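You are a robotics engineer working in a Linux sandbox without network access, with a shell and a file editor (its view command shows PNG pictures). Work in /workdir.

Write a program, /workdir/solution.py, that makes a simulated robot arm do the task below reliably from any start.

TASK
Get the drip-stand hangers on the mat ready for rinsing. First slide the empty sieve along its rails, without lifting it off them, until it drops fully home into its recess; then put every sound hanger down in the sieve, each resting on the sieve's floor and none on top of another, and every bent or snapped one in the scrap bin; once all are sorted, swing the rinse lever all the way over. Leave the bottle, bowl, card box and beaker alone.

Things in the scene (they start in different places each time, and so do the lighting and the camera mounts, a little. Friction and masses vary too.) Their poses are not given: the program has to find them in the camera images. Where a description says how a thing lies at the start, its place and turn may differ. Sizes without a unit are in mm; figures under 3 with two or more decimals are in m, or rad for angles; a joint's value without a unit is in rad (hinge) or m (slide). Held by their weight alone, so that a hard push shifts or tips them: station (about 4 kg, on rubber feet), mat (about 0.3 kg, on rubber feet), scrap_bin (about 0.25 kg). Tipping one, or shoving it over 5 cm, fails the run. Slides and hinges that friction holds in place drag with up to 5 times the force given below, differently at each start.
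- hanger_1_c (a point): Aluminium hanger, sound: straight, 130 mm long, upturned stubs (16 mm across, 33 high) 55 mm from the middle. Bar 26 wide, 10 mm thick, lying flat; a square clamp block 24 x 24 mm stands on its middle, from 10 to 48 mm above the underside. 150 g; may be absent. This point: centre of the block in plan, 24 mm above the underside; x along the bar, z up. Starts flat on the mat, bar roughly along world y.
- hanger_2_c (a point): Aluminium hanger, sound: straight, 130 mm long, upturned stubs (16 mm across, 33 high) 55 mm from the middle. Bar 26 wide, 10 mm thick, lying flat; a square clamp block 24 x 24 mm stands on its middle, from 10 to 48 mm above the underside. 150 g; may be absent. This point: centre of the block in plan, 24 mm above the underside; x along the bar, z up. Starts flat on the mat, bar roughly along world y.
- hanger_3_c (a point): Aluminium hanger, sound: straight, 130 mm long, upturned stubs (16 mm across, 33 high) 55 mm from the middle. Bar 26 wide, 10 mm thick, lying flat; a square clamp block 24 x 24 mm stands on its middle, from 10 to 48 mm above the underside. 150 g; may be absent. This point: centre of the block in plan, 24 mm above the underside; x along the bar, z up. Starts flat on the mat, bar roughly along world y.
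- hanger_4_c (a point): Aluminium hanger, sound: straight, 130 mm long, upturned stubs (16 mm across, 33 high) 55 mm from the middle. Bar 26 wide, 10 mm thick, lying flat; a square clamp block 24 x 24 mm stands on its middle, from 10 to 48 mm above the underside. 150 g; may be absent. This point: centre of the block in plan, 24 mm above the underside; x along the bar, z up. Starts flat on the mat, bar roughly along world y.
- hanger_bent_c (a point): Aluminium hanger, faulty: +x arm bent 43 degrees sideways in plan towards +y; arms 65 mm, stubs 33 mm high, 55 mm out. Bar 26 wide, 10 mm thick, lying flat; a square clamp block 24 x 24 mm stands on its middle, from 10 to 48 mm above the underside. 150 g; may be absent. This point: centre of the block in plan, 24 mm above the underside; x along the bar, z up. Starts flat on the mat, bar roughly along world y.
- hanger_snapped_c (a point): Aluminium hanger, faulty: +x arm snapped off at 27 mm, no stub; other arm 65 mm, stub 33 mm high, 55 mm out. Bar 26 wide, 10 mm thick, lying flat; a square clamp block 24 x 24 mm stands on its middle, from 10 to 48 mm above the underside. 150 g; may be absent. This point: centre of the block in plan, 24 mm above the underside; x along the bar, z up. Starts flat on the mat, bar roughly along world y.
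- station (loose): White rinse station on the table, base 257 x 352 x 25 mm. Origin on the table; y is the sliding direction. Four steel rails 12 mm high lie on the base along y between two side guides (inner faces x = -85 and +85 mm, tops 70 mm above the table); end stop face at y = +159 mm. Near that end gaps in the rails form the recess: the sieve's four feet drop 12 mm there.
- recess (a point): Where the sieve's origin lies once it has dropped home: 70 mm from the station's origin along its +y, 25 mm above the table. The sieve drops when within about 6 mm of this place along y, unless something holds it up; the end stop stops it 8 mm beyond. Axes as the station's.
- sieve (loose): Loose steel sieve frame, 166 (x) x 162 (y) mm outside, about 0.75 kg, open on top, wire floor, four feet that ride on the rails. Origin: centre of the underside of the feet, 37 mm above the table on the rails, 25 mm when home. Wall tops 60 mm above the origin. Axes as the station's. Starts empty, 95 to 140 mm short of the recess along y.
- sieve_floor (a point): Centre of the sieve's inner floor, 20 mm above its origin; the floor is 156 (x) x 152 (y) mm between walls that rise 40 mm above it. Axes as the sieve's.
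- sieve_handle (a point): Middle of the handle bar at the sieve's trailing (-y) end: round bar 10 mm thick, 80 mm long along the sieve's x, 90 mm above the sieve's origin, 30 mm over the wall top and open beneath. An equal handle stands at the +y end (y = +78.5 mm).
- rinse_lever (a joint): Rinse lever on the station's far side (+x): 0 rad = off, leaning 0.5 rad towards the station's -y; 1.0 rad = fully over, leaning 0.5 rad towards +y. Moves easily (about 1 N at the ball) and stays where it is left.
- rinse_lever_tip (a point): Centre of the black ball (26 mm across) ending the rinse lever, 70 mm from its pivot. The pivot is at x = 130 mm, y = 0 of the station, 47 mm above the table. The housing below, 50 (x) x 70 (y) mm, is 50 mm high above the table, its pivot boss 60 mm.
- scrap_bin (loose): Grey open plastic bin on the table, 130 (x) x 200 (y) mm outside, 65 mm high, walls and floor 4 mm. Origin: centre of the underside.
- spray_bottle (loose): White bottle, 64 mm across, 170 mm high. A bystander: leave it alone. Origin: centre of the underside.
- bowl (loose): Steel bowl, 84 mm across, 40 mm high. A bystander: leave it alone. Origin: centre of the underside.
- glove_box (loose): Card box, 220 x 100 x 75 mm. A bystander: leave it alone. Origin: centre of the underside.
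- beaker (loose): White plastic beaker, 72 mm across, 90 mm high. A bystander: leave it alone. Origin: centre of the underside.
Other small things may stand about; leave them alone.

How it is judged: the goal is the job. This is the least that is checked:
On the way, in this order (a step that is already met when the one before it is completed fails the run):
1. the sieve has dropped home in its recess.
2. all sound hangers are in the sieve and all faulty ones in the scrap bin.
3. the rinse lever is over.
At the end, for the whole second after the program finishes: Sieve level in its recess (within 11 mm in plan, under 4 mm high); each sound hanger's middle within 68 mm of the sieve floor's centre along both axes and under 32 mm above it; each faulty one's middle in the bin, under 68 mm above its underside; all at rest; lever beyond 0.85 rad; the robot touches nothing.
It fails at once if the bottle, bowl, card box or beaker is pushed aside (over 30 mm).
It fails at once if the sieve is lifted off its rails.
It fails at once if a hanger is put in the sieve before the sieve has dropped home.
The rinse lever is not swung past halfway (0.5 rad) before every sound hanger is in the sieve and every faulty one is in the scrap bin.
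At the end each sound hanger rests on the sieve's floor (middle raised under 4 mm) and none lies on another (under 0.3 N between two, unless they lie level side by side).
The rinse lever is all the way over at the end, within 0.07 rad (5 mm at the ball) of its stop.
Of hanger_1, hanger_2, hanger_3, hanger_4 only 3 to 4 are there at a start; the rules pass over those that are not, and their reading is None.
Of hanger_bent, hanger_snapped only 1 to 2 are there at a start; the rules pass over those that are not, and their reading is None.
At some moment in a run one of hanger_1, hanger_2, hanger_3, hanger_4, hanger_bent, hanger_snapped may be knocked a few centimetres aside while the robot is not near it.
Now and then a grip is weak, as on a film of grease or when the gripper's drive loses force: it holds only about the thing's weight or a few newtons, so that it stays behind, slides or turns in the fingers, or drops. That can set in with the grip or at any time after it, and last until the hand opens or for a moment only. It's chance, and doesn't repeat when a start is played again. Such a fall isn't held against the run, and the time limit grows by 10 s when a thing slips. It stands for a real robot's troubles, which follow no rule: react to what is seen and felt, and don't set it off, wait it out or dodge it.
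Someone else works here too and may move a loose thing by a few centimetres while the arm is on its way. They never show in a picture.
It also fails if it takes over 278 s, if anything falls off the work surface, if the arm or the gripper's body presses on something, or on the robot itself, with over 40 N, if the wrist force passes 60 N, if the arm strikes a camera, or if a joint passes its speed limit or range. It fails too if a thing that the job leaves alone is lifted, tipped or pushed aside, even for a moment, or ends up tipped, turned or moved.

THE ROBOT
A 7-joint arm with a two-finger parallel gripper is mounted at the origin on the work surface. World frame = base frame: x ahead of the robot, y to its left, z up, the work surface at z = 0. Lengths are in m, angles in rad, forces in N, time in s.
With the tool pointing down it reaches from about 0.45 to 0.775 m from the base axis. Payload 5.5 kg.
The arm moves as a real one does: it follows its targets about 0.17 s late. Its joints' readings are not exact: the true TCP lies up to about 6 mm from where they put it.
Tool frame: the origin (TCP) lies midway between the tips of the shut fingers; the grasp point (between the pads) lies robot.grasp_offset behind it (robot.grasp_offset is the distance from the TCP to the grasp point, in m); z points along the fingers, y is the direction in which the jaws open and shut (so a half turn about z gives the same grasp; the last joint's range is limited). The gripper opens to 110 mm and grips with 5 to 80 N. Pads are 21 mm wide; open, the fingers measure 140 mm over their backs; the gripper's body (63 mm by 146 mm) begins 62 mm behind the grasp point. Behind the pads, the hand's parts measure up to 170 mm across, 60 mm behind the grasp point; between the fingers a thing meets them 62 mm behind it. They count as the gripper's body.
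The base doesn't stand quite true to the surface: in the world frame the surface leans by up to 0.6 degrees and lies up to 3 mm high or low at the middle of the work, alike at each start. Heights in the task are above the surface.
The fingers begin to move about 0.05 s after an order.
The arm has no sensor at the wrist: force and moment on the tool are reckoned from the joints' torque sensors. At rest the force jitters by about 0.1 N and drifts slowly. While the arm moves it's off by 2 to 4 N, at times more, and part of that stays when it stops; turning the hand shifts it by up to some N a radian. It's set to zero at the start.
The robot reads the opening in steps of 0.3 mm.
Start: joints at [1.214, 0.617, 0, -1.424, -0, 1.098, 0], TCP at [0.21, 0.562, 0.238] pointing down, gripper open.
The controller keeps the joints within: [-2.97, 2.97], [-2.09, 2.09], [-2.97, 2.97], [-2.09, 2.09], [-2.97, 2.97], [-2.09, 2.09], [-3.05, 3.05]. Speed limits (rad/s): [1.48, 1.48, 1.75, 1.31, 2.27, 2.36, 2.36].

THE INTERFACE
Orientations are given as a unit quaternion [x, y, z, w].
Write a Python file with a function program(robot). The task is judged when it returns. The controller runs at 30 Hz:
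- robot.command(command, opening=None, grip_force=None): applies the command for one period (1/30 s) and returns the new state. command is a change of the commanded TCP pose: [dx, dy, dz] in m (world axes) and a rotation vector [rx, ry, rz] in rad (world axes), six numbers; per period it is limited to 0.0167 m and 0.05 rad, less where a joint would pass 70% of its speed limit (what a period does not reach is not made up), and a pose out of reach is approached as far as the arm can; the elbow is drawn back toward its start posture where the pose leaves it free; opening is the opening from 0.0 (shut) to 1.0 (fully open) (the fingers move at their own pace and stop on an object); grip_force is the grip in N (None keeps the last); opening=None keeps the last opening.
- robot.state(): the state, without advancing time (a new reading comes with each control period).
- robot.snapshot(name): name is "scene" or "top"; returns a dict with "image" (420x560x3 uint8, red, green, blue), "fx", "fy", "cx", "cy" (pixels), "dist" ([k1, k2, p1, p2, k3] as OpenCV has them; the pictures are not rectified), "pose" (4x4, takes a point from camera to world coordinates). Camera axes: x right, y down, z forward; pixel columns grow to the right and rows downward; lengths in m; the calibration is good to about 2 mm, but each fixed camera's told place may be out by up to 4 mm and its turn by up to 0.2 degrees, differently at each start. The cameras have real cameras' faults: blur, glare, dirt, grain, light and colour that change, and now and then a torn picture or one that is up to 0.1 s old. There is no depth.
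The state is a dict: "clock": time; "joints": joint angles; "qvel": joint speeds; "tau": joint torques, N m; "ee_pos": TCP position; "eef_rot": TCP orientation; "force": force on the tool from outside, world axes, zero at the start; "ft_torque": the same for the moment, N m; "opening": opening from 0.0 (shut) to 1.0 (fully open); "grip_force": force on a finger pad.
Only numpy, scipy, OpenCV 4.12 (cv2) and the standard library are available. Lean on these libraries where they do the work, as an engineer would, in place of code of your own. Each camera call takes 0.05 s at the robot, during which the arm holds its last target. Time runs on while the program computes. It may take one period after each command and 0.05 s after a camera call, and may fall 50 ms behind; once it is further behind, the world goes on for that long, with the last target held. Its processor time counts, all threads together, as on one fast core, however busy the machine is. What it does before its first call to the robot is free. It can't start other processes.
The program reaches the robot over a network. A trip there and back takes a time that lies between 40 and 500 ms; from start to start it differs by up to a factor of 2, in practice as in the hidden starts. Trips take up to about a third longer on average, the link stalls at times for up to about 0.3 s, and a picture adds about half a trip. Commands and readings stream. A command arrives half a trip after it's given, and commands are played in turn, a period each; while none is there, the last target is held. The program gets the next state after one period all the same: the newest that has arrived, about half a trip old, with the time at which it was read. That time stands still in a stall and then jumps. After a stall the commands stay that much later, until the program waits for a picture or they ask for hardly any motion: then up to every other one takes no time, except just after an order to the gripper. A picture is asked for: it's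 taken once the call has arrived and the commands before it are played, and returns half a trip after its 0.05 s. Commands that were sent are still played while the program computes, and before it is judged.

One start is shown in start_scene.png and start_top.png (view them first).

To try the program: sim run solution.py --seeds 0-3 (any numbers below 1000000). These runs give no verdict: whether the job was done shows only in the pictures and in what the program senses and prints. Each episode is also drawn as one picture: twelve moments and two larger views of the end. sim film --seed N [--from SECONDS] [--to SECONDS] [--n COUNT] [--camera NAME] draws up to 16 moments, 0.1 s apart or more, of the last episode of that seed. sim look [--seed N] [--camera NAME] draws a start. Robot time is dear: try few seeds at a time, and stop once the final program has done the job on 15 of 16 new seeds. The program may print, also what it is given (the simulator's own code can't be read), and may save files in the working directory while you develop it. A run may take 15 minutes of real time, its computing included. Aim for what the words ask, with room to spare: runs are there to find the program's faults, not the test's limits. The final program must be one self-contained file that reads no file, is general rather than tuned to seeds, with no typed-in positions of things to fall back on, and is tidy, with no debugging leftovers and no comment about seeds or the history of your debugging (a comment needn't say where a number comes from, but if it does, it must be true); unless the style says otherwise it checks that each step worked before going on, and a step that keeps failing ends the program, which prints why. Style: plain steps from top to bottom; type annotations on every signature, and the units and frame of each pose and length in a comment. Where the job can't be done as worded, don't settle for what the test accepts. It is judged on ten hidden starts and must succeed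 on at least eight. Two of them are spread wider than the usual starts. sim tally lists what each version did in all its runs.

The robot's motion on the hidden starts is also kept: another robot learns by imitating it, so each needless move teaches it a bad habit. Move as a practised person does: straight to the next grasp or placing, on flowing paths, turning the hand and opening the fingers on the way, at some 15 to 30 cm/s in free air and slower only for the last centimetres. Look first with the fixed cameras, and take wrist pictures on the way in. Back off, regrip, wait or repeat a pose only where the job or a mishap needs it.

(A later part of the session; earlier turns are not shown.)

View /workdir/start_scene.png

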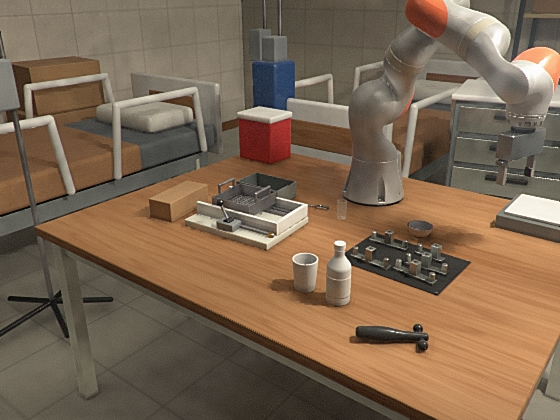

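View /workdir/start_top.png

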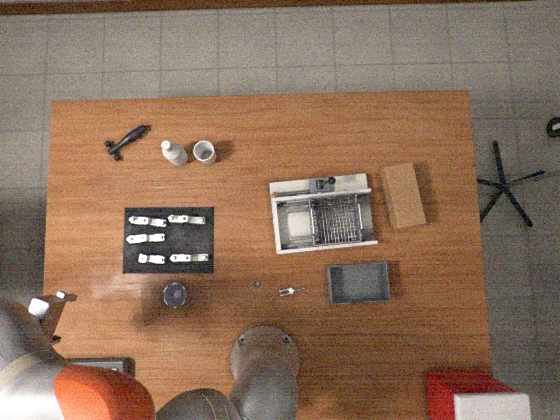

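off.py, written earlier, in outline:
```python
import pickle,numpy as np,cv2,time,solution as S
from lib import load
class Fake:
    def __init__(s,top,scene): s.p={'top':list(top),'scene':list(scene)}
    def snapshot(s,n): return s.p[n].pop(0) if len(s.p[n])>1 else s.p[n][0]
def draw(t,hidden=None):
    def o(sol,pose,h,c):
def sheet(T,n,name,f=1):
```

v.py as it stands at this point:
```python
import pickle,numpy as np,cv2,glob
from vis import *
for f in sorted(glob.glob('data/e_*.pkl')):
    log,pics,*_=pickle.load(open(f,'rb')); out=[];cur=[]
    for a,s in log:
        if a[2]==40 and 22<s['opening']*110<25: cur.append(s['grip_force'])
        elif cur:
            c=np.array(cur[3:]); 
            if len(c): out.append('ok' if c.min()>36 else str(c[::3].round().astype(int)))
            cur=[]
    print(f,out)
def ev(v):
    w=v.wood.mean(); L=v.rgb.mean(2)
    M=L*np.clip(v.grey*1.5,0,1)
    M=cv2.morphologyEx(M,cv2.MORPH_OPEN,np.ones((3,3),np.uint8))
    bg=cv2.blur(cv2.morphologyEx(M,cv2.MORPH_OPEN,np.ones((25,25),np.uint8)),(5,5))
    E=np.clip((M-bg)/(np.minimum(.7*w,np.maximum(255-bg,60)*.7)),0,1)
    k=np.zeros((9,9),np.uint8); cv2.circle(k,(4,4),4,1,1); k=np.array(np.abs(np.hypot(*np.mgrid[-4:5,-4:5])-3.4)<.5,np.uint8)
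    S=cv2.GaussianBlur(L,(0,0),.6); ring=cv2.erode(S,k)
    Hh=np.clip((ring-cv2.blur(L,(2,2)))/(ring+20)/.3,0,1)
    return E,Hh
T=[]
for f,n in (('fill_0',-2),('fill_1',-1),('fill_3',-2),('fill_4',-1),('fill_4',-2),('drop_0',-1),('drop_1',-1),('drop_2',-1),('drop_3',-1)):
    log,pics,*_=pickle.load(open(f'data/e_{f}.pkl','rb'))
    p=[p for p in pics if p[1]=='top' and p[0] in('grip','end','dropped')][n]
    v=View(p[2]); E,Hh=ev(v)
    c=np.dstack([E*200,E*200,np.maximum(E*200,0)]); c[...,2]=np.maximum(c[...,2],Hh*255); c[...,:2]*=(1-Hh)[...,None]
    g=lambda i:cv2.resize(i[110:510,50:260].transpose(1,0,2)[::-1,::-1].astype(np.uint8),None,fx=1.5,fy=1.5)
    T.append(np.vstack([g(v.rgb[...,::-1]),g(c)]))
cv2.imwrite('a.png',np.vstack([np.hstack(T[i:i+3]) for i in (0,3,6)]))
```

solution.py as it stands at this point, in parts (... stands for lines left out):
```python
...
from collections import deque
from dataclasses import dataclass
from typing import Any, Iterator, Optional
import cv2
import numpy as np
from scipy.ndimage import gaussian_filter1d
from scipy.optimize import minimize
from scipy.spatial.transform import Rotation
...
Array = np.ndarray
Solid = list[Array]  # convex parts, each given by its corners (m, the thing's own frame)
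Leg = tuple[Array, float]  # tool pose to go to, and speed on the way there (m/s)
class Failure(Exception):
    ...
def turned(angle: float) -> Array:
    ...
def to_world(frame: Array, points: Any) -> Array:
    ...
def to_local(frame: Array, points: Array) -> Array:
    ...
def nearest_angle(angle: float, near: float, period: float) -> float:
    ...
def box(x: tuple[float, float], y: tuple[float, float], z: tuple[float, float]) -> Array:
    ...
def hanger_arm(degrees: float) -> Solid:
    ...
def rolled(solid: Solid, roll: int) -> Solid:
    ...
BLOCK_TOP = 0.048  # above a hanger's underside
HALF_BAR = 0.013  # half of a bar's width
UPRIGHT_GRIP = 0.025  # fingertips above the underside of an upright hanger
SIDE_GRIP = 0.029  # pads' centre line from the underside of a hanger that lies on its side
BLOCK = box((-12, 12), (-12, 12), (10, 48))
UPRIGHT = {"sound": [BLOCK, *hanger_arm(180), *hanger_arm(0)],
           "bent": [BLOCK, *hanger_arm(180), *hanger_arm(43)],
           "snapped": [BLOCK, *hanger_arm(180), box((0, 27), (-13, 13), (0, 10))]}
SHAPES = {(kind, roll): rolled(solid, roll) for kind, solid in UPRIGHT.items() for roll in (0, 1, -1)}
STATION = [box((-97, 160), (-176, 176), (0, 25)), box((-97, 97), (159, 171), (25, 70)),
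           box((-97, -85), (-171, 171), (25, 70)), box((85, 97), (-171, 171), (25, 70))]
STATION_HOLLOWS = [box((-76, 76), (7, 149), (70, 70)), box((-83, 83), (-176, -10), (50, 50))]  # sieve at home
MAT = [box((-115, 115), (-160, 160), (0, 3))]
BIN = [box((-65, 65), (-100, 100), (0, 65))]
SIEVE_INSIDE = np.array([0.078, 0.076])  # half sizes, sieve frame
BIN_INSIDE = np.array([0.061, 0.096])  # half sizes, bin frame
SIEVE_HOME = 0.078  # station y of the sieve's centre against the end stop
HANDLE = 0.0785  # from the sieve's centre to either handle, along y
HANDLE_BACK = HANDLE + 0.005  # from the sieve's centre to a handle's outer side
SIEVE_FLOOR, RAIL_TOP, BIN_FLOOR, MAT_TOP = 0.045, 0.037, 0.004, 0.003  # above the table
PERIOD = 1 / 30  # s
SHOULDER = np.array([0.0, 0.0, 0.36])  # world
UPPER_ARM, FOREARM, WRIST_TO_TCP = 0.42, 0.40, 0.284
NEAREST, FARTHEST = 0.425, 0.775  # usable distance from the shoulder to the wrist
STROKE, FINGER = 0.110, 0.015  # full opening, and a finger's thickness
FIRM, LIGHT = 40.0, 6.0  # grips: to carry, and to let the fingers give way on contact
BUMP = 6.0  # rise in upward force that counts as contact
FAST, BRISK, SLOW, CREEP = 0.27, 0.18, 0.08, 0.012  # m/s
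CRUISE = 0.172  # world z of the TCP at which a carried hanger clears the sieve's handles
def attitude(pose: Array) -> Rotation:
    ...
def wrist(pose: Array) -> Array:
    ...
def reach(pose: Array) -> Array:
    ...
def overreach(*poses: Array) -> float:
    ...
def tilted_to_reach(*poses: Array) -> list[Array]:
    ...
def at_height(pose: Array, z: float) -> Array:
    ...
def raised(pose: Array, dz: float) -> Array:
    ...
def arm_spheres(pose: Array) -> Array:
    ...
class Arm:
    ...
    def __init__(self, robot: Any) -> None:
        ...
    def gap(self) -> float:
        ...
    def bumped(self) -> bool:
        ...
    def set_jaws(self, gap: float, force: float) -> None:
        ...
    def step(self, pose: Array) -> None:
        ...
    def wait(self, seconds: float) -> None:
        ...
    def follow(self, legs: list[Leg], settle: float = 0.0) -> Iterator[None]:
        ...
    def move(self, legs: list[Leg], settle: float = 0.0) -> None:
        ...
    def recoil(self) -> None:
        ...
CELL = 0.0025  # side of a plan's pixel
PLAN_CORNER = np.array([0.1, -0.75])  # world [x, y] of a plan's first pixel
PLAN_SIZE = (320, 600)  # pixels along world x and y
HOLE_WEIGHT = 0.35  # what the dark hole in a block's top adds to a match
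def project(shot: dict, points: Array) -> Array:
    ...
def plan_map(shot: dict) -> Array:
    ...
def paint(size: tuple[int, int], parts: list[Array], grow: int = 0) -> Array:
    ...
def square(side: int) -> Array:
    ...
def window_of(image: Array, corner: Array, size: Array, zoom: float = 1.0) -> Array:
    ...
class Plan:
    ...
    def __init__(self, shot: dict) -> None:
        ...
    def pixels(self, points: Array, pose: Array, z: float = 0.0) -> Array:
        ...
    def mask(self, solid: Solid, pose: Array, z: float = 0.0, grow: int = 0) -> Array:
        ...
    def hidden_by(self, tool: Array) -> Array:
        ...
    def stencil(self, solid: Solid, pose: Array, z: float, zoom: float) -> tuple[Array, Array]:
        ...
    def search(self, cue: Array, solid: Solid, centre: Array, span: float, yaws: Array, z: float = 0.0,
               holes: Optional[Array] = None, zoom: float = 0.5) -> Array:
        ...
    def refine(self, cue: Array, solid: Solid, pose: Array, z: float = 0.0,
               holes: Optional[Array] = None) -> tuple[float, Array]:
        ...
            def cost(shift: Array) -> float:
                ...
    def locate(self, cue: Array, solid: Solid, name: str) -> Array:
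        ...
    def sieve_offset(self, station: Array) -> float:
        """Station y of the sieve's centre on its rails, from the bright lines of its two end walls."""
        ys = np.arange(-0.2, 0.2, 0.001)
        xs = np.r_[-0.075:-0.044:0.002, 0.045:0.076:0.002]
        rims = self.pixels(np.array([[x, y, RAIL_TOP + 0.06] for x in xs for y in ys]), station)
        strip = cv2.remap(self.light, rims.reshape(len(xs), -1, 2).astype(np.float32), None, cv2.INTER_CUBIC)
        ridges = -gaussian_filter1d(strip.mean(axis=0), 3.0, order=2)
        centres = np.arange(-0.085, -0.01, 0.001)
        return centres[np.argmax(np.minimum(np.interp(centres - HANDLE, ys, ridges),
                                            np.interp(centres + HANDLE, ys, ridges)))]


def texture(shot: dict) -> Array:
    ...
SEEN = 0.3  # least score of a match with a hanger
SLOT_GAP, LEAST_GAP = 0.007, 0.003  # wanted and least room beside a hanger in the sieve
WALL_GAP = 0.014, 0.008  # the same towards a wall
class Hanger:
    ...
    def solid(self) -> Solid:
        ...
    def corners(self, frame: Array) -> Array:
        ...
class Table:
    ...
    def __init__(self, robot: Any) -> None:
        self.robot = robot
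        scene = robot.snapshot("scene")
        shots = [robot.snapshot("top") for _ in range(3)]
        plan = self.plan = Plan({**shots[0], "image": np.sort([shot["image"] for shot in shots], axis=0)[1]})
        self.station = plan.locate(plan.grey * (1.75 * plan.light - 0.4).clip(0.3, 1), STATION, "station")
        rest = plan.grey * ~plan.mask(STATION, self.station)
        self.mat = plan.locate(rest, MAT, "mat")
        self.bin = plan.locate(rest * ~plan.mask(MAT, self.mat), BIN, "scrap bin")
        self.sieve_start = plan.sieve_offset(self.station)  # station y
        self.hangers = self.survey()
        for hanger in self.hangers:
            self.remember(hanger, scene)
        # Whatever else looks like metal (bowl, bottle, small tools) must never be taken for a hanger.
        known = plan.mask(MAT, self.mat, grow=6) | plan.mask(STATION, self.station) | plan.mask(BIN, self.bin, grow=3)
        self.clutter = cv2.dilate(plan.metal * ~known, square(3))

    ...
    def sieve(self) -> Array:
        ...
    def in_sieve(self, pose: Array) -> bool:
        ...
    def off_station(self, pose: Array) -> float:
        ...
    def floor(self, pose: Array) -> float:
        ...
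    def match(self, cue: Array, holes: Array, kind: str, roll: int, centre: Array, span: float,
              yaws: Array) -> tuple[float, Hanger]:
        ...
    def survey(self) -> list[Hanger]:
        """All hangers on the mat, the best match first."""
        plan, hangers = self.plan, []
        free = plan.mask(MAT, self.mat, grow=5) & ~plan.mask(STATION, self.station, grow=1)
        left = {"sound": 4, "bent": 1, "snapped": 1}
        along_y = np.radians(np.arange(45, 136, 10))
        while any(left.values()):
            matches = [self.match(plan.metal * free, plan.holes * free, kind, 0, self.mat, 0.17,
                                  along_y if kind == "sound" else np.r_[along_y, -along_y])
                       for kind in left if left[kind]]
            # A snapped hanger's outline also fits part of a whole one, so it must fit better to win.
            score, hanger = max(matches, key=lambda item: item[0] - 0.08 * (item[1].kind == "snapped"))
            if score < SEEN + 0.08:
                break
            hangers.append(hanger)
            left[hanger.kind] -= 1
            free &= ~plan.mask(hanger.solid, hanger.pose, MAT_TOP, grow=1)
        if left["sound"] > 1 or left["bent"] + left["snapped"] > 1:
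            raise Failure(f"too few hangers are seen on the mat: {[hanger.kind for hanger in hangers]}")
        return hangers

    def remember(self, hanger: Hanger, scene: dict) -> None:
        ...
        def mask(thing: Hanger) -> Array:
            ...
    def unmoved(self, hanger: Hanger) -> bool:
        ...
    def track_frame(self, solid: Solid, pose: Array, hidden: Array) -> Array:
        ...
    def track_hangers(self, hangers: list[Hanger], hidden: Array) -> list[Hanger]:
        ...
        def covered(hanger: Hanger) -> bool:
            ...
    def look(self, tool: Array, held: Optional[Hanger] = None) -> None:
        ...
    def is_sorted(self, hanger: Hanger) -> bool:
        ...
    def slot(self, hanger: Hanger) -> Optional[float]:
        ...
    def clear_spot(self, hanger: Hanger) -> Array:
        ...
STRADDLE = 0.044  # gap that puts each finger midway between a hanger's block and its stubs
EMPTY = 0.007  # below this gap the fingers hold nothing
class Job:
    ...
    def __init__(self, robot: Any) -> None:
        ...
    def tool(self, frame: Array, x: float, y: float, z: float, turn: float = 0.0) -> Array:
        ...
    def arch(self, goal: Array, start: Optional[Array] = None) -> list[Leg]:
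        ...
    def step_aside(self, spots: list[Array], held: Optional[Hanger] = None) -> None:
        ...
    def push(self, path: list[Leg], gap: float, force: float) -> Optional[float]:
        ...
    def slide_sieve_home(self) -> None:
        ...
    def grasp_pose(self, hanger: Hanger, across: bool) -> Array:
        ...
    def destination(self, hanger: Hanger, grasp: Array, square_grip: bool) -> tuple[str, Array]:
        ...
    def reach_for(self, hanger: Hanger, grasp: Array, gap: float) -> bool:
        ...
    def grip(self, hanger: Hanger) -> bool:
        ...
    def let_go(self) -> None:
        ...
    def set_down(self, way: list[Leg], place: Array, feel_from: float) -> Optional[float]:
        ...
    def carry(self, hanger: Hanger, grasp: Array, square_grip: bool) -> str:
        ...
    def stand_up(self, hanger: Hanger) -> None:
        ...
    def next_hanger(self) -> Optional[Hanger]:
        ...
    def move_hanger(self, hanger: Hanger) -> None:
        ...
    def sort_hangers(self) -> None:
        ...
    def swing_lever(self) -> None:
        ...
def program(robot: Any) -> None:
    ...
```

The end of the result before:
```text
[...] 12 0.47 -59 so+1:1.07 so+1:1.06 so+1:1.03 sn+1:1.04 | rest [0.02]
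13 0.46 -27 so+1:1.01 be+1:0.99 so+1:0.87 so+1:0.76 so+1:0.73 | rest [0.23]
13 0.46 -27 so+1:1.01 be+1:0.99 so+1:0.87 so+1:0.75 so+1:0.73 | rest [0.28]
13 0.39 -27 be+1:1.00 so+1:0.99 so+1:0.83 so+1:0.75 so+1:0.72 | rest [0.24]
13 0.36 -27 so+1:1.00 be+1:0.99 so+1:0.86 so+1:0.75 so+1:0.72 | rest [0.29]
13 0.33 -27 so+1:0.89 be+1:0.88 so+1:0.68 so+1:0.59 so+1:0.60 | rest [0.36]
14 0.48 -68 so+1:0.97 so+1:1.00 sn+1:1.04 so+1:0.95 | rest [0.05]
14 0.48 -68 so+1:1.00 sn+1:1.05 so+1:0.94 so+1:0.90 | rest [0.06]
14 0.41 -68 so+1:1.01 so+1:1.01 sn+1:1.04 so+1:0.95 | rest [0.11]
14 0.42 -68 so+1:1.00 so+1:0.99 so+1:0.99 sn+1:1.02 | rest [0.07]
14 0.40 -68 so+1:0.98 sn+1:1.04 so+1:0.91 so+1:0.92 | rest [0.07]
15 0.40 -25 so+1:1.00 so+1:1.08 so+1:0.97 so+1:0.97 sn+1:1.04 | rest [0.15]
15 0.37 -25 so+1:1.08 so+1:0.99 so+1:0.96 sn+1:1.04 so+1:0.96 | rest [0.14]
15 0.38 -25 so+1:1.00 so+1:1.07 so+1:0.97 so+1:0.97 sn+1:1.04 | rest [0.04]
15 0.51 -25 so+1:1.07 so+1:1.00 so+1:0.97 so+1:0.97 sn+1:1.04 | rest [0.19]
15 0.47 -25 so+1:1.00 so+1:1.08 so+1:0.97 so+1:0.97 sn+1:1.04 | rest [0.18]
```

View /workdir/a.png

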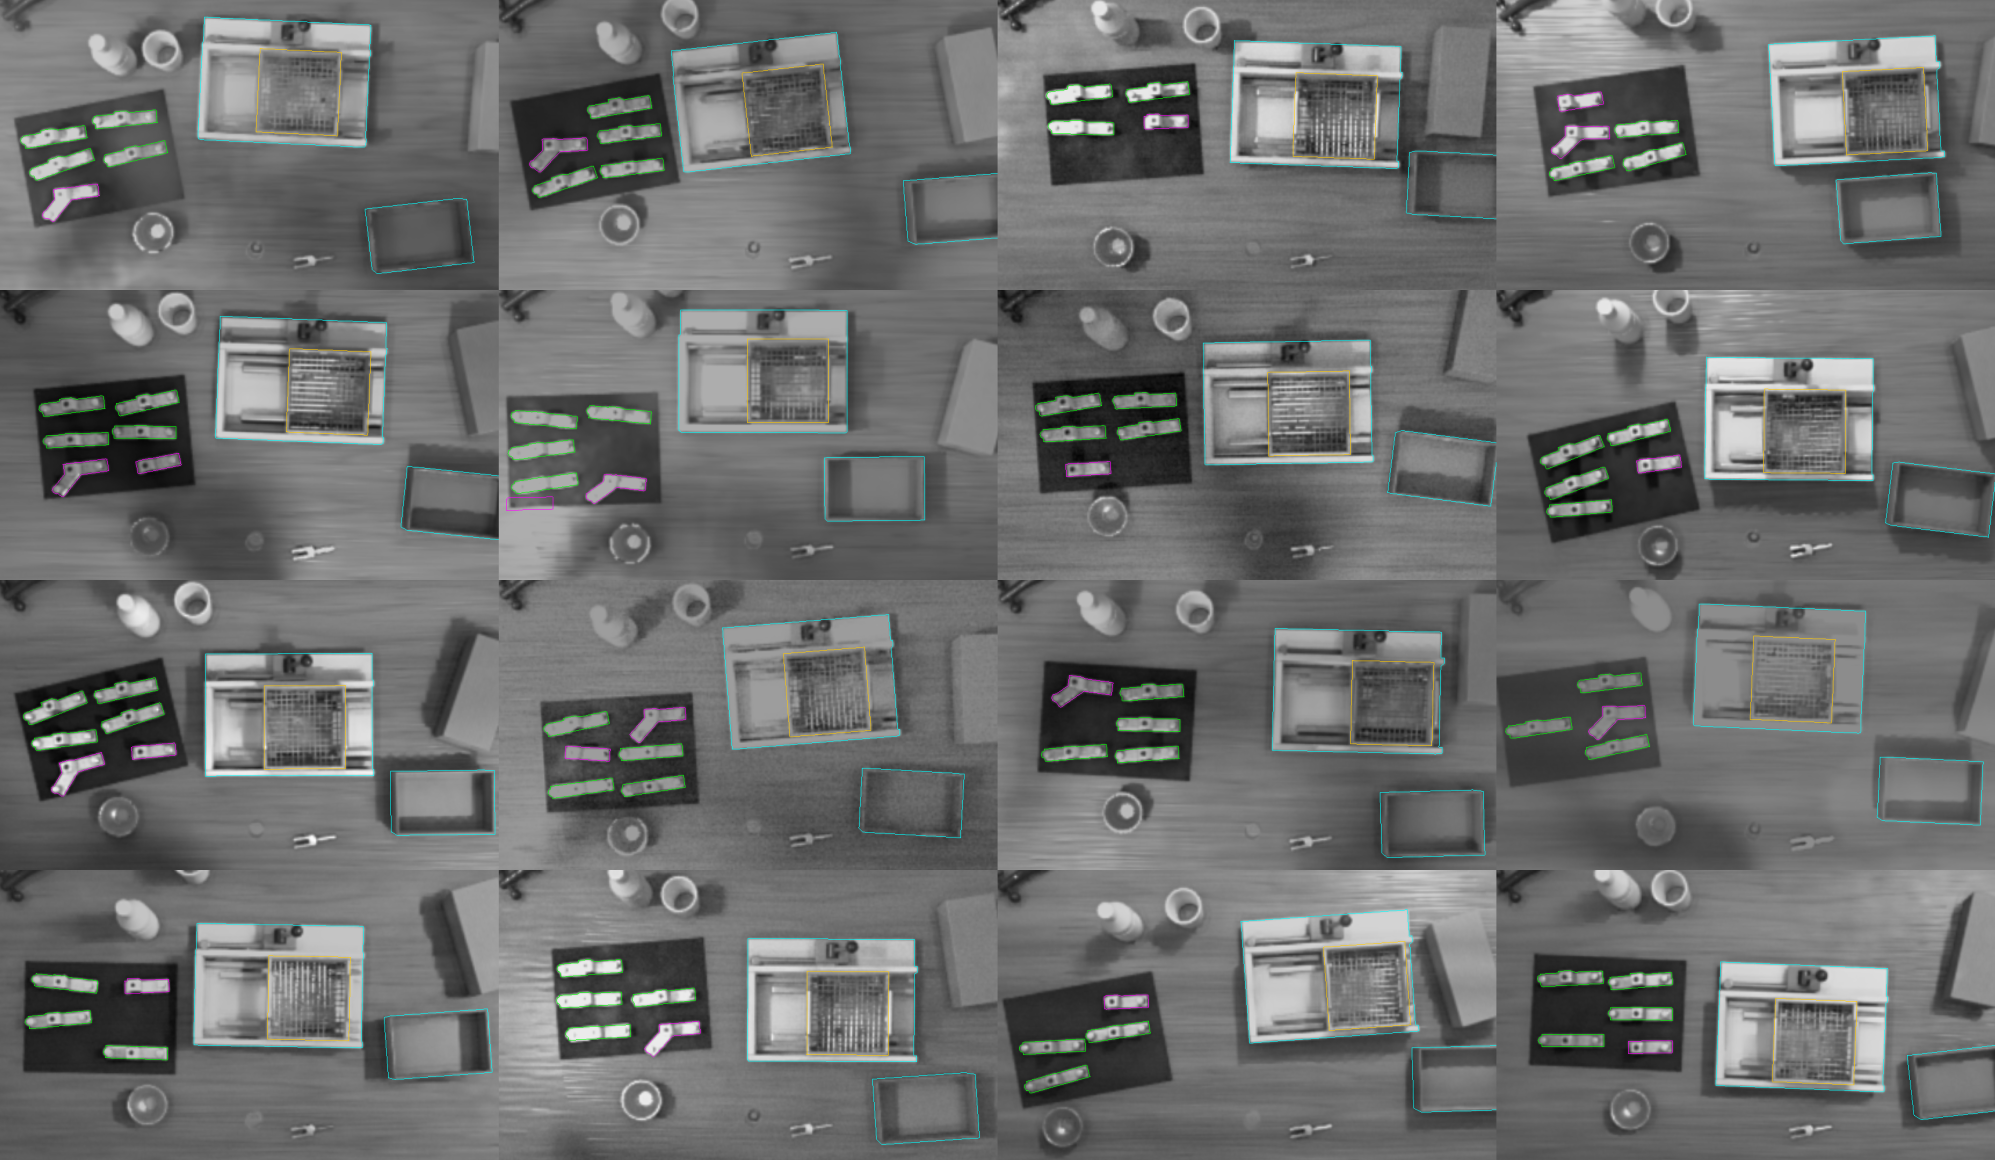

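```bash
cd /workdir; python3 - <<'E'
s=open('solution.py').read()
s=s.replace('''        free = plan.mask(MAT, self.mat, grow=5) & ~plan.mask(STATION, self.station, grow=1)
''','''        free = plan.mask(MAT, self.mat, grow=1)
''')
s=s.replace('''            hangers.append(hanger)
            left[hanger.kind] -= 1
''','''            if np.all(np.abs(to_local(self.mat, hanger.pose)) < MAT[0][-1, :2] - 0.02):  # else glare at the edge
                hangers.append(hanger)
                left[hanger.kind] -= 1
''')
s=s.replace('''        known = plan.mask(MAT, self.mat, grow=6) | plan.mask(STATION, self.station) | plan.mask(BIN, self.bin, grow=3)
''','''        known = plan.mask(STATION, self.station) | plan.mask(BIN, self.bin, grow=3)
        for hanger in self.hangers:
            known |= plan.mask(hanger.solid, hanger.pose, MAT_TOP, grow=4)
''')
s=s.replace("np.arange(-0.085, -0.01, 0.001)","np.arange(-0.078, -0.017, 0.001)")
open('solution.py','w').write(s)
E
cat > rep.py <<'E'
from off import *; import glob
m0=S.Table.match; sc={}
def m(*a): r=m0(*a); sc[id(r[1].pose)]=(r[0],r[1].pose); return r
S.Table.match=m
T=[];D=[]
for f in sorted(glob.glob('data/e_*.pkl')):
    log,pics,*_=pickle.load(open(f,'rb')); print(f)
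    fk=Fake([pics[0][2]],[pics[1][2]]); t=S.Table(fk); held=None; scene=pics[1][2]
    for name,cam,shot,tool,info in pics[2:]:
        if cam=='scene':
            if name=='hover':
                held=min(t.hangers,key=lambda h:np.linalg.norm(h.pose[:2]-info[1][:2])+(h.kind!=info[0])); own,b=held.looks; tx=S.texture(shot)
                print('    scene n=%d ncc %.2f'%(own.sum(),np.corrcoef(b,tx[own])[0,1]),'shifted',[round(float(np.corrcoef(b,np.roll(tx,d,(0,1))[own])[0,1]),2) for d in((0,3),(1,5),(2,-3),(3,0))], 'off %.0f'%(1000*np.linalg.norm(held.pose[:2]-tool[:2])))
            if name in('over','home','dropped'): scene=shot
            continue
        if name=='lever': continue
        if name=='release': held.pose=np.r_[tool[:2],tool[3]+np.pi/2]
        if name=='dropped': held.pose[:2]=info[1][:2]; held.lost=True
        nxt=[p[2] for p in pics if p[1]=='scene' and p[0]==name and np.allclose(p[3],tool) and p[4] is info or p[1]=='scene' and p[0]==name=='dropped' and np.allclose(p[4][1],info[1])]
        fk.p={'top':[shot],'scene':nxt[:1] or [scene]}; old=[h.pose.copy() for h in t.hangers]; o=(t.station,t.bin); t0=time.time()
        t.look(tool,held if name=='grip' else None); dt=time.time()-t0
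        print('  %-8s %.2fs st%d bin%d'%(name,dt,1000*np.linalg.norm((t.station-o[0])[:2]),1000*np.linalg.norm((t.bin-o[1])[:2])),' '.join('%s%s%s:%s(%d,%d)'%(h.kind[:2],'LOST'*h.lost,'r'*abs(h.roll),'%.2f'%sc[id(h.pose)][0] if id(h.pose) in sc else '-',*np.round(1000*(h.pose-p)[:2])) for h,p in zip(t.hangers,old) if h.lost or not np.array_equal(h.pose,p)))
        if name=='dropped': D.append(draw(t,t.plan.hidden_by(tool)))
        elif f[-5] in '24' and 'fill' in f: T.append(draw(t,t.plan.hidden_by(tool)))
sheet(T,4,'a.png',.58); sheet(D,4,'b.png',.58)
E
python3 rep.py
```

View /workdir/a.png

View /workdir/b.png

```text
data/e_drop_0.pkl
Traceback (most recent call last):
  File "/workdir/rep.py", line 22, in <module>
    print('  %-8s %.2fs st%d bin%d'%(name,dt,1000*np.linalg.norm((t.station-o[0])[:2]),1000*np.linalg.norm((t.bin-o[1])[:2])),' '.join('%s%s%s:%s(%d,%d)'%(h.kind[:2],'LOST'*h.lost,'r'*abs(h.roll),'%.2f'%sc[id(h.pose)][0] if id(h.pose) in sc else '-',*np.round(1000*(h.pose-p)[:2])) for h,p in zip(t.hangers,old) if h.lost or not np.array_equal(h.pose,p)))
                                                                                                                              ~~~~~~~~^^^^^^^^^^^^^^^^^^^^^^^^^^^^^^^^^^^^^^^^^^^^^^^^^^^^^^^^^^^^^^^^^^^^^^^^^^^^^^^^^^^^^^^^^^^^^^^^^^^^^^^^^^^^^^^^^^^^^^^^^^^^^^^^^^^^^^^^^^^^^^^^^^^^^^^^^^^^^^^^^^^^^^^^^^^^^^^^^^^^^^^^^^^^^^^^^^^^^^^^^^^^^^^^^^^^^^^^^^^^
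  File "/workdir/rep.py", line 22, in <genexpr>
    print('  %-8s %.2fs st%d bin%d'%(name,dt,1000*np.linalg.norm((t.station-o[0])[:2]),1000*np.linalg.norm((t.bin-o[1])[:2])),' '.join('%s%s%s:%s(%d,%d)'%(h.kind[:2],'LOST'*h.lost,'r'*abs(h.roll),'%.2f'%sc[id(h.pose)][0] if id(h.pose) in sc else '-',*np.round(1000*(h.pose-p)[:2])) for h,p in zip(t.hangers,old) if h.lost or not np.array_equal(h.pose,p)))
                                                                                                                                                                      ~~~~~~^~~~~~~
TypeError: can't multiply sequence by non-int of type 'numpy.bool'
```

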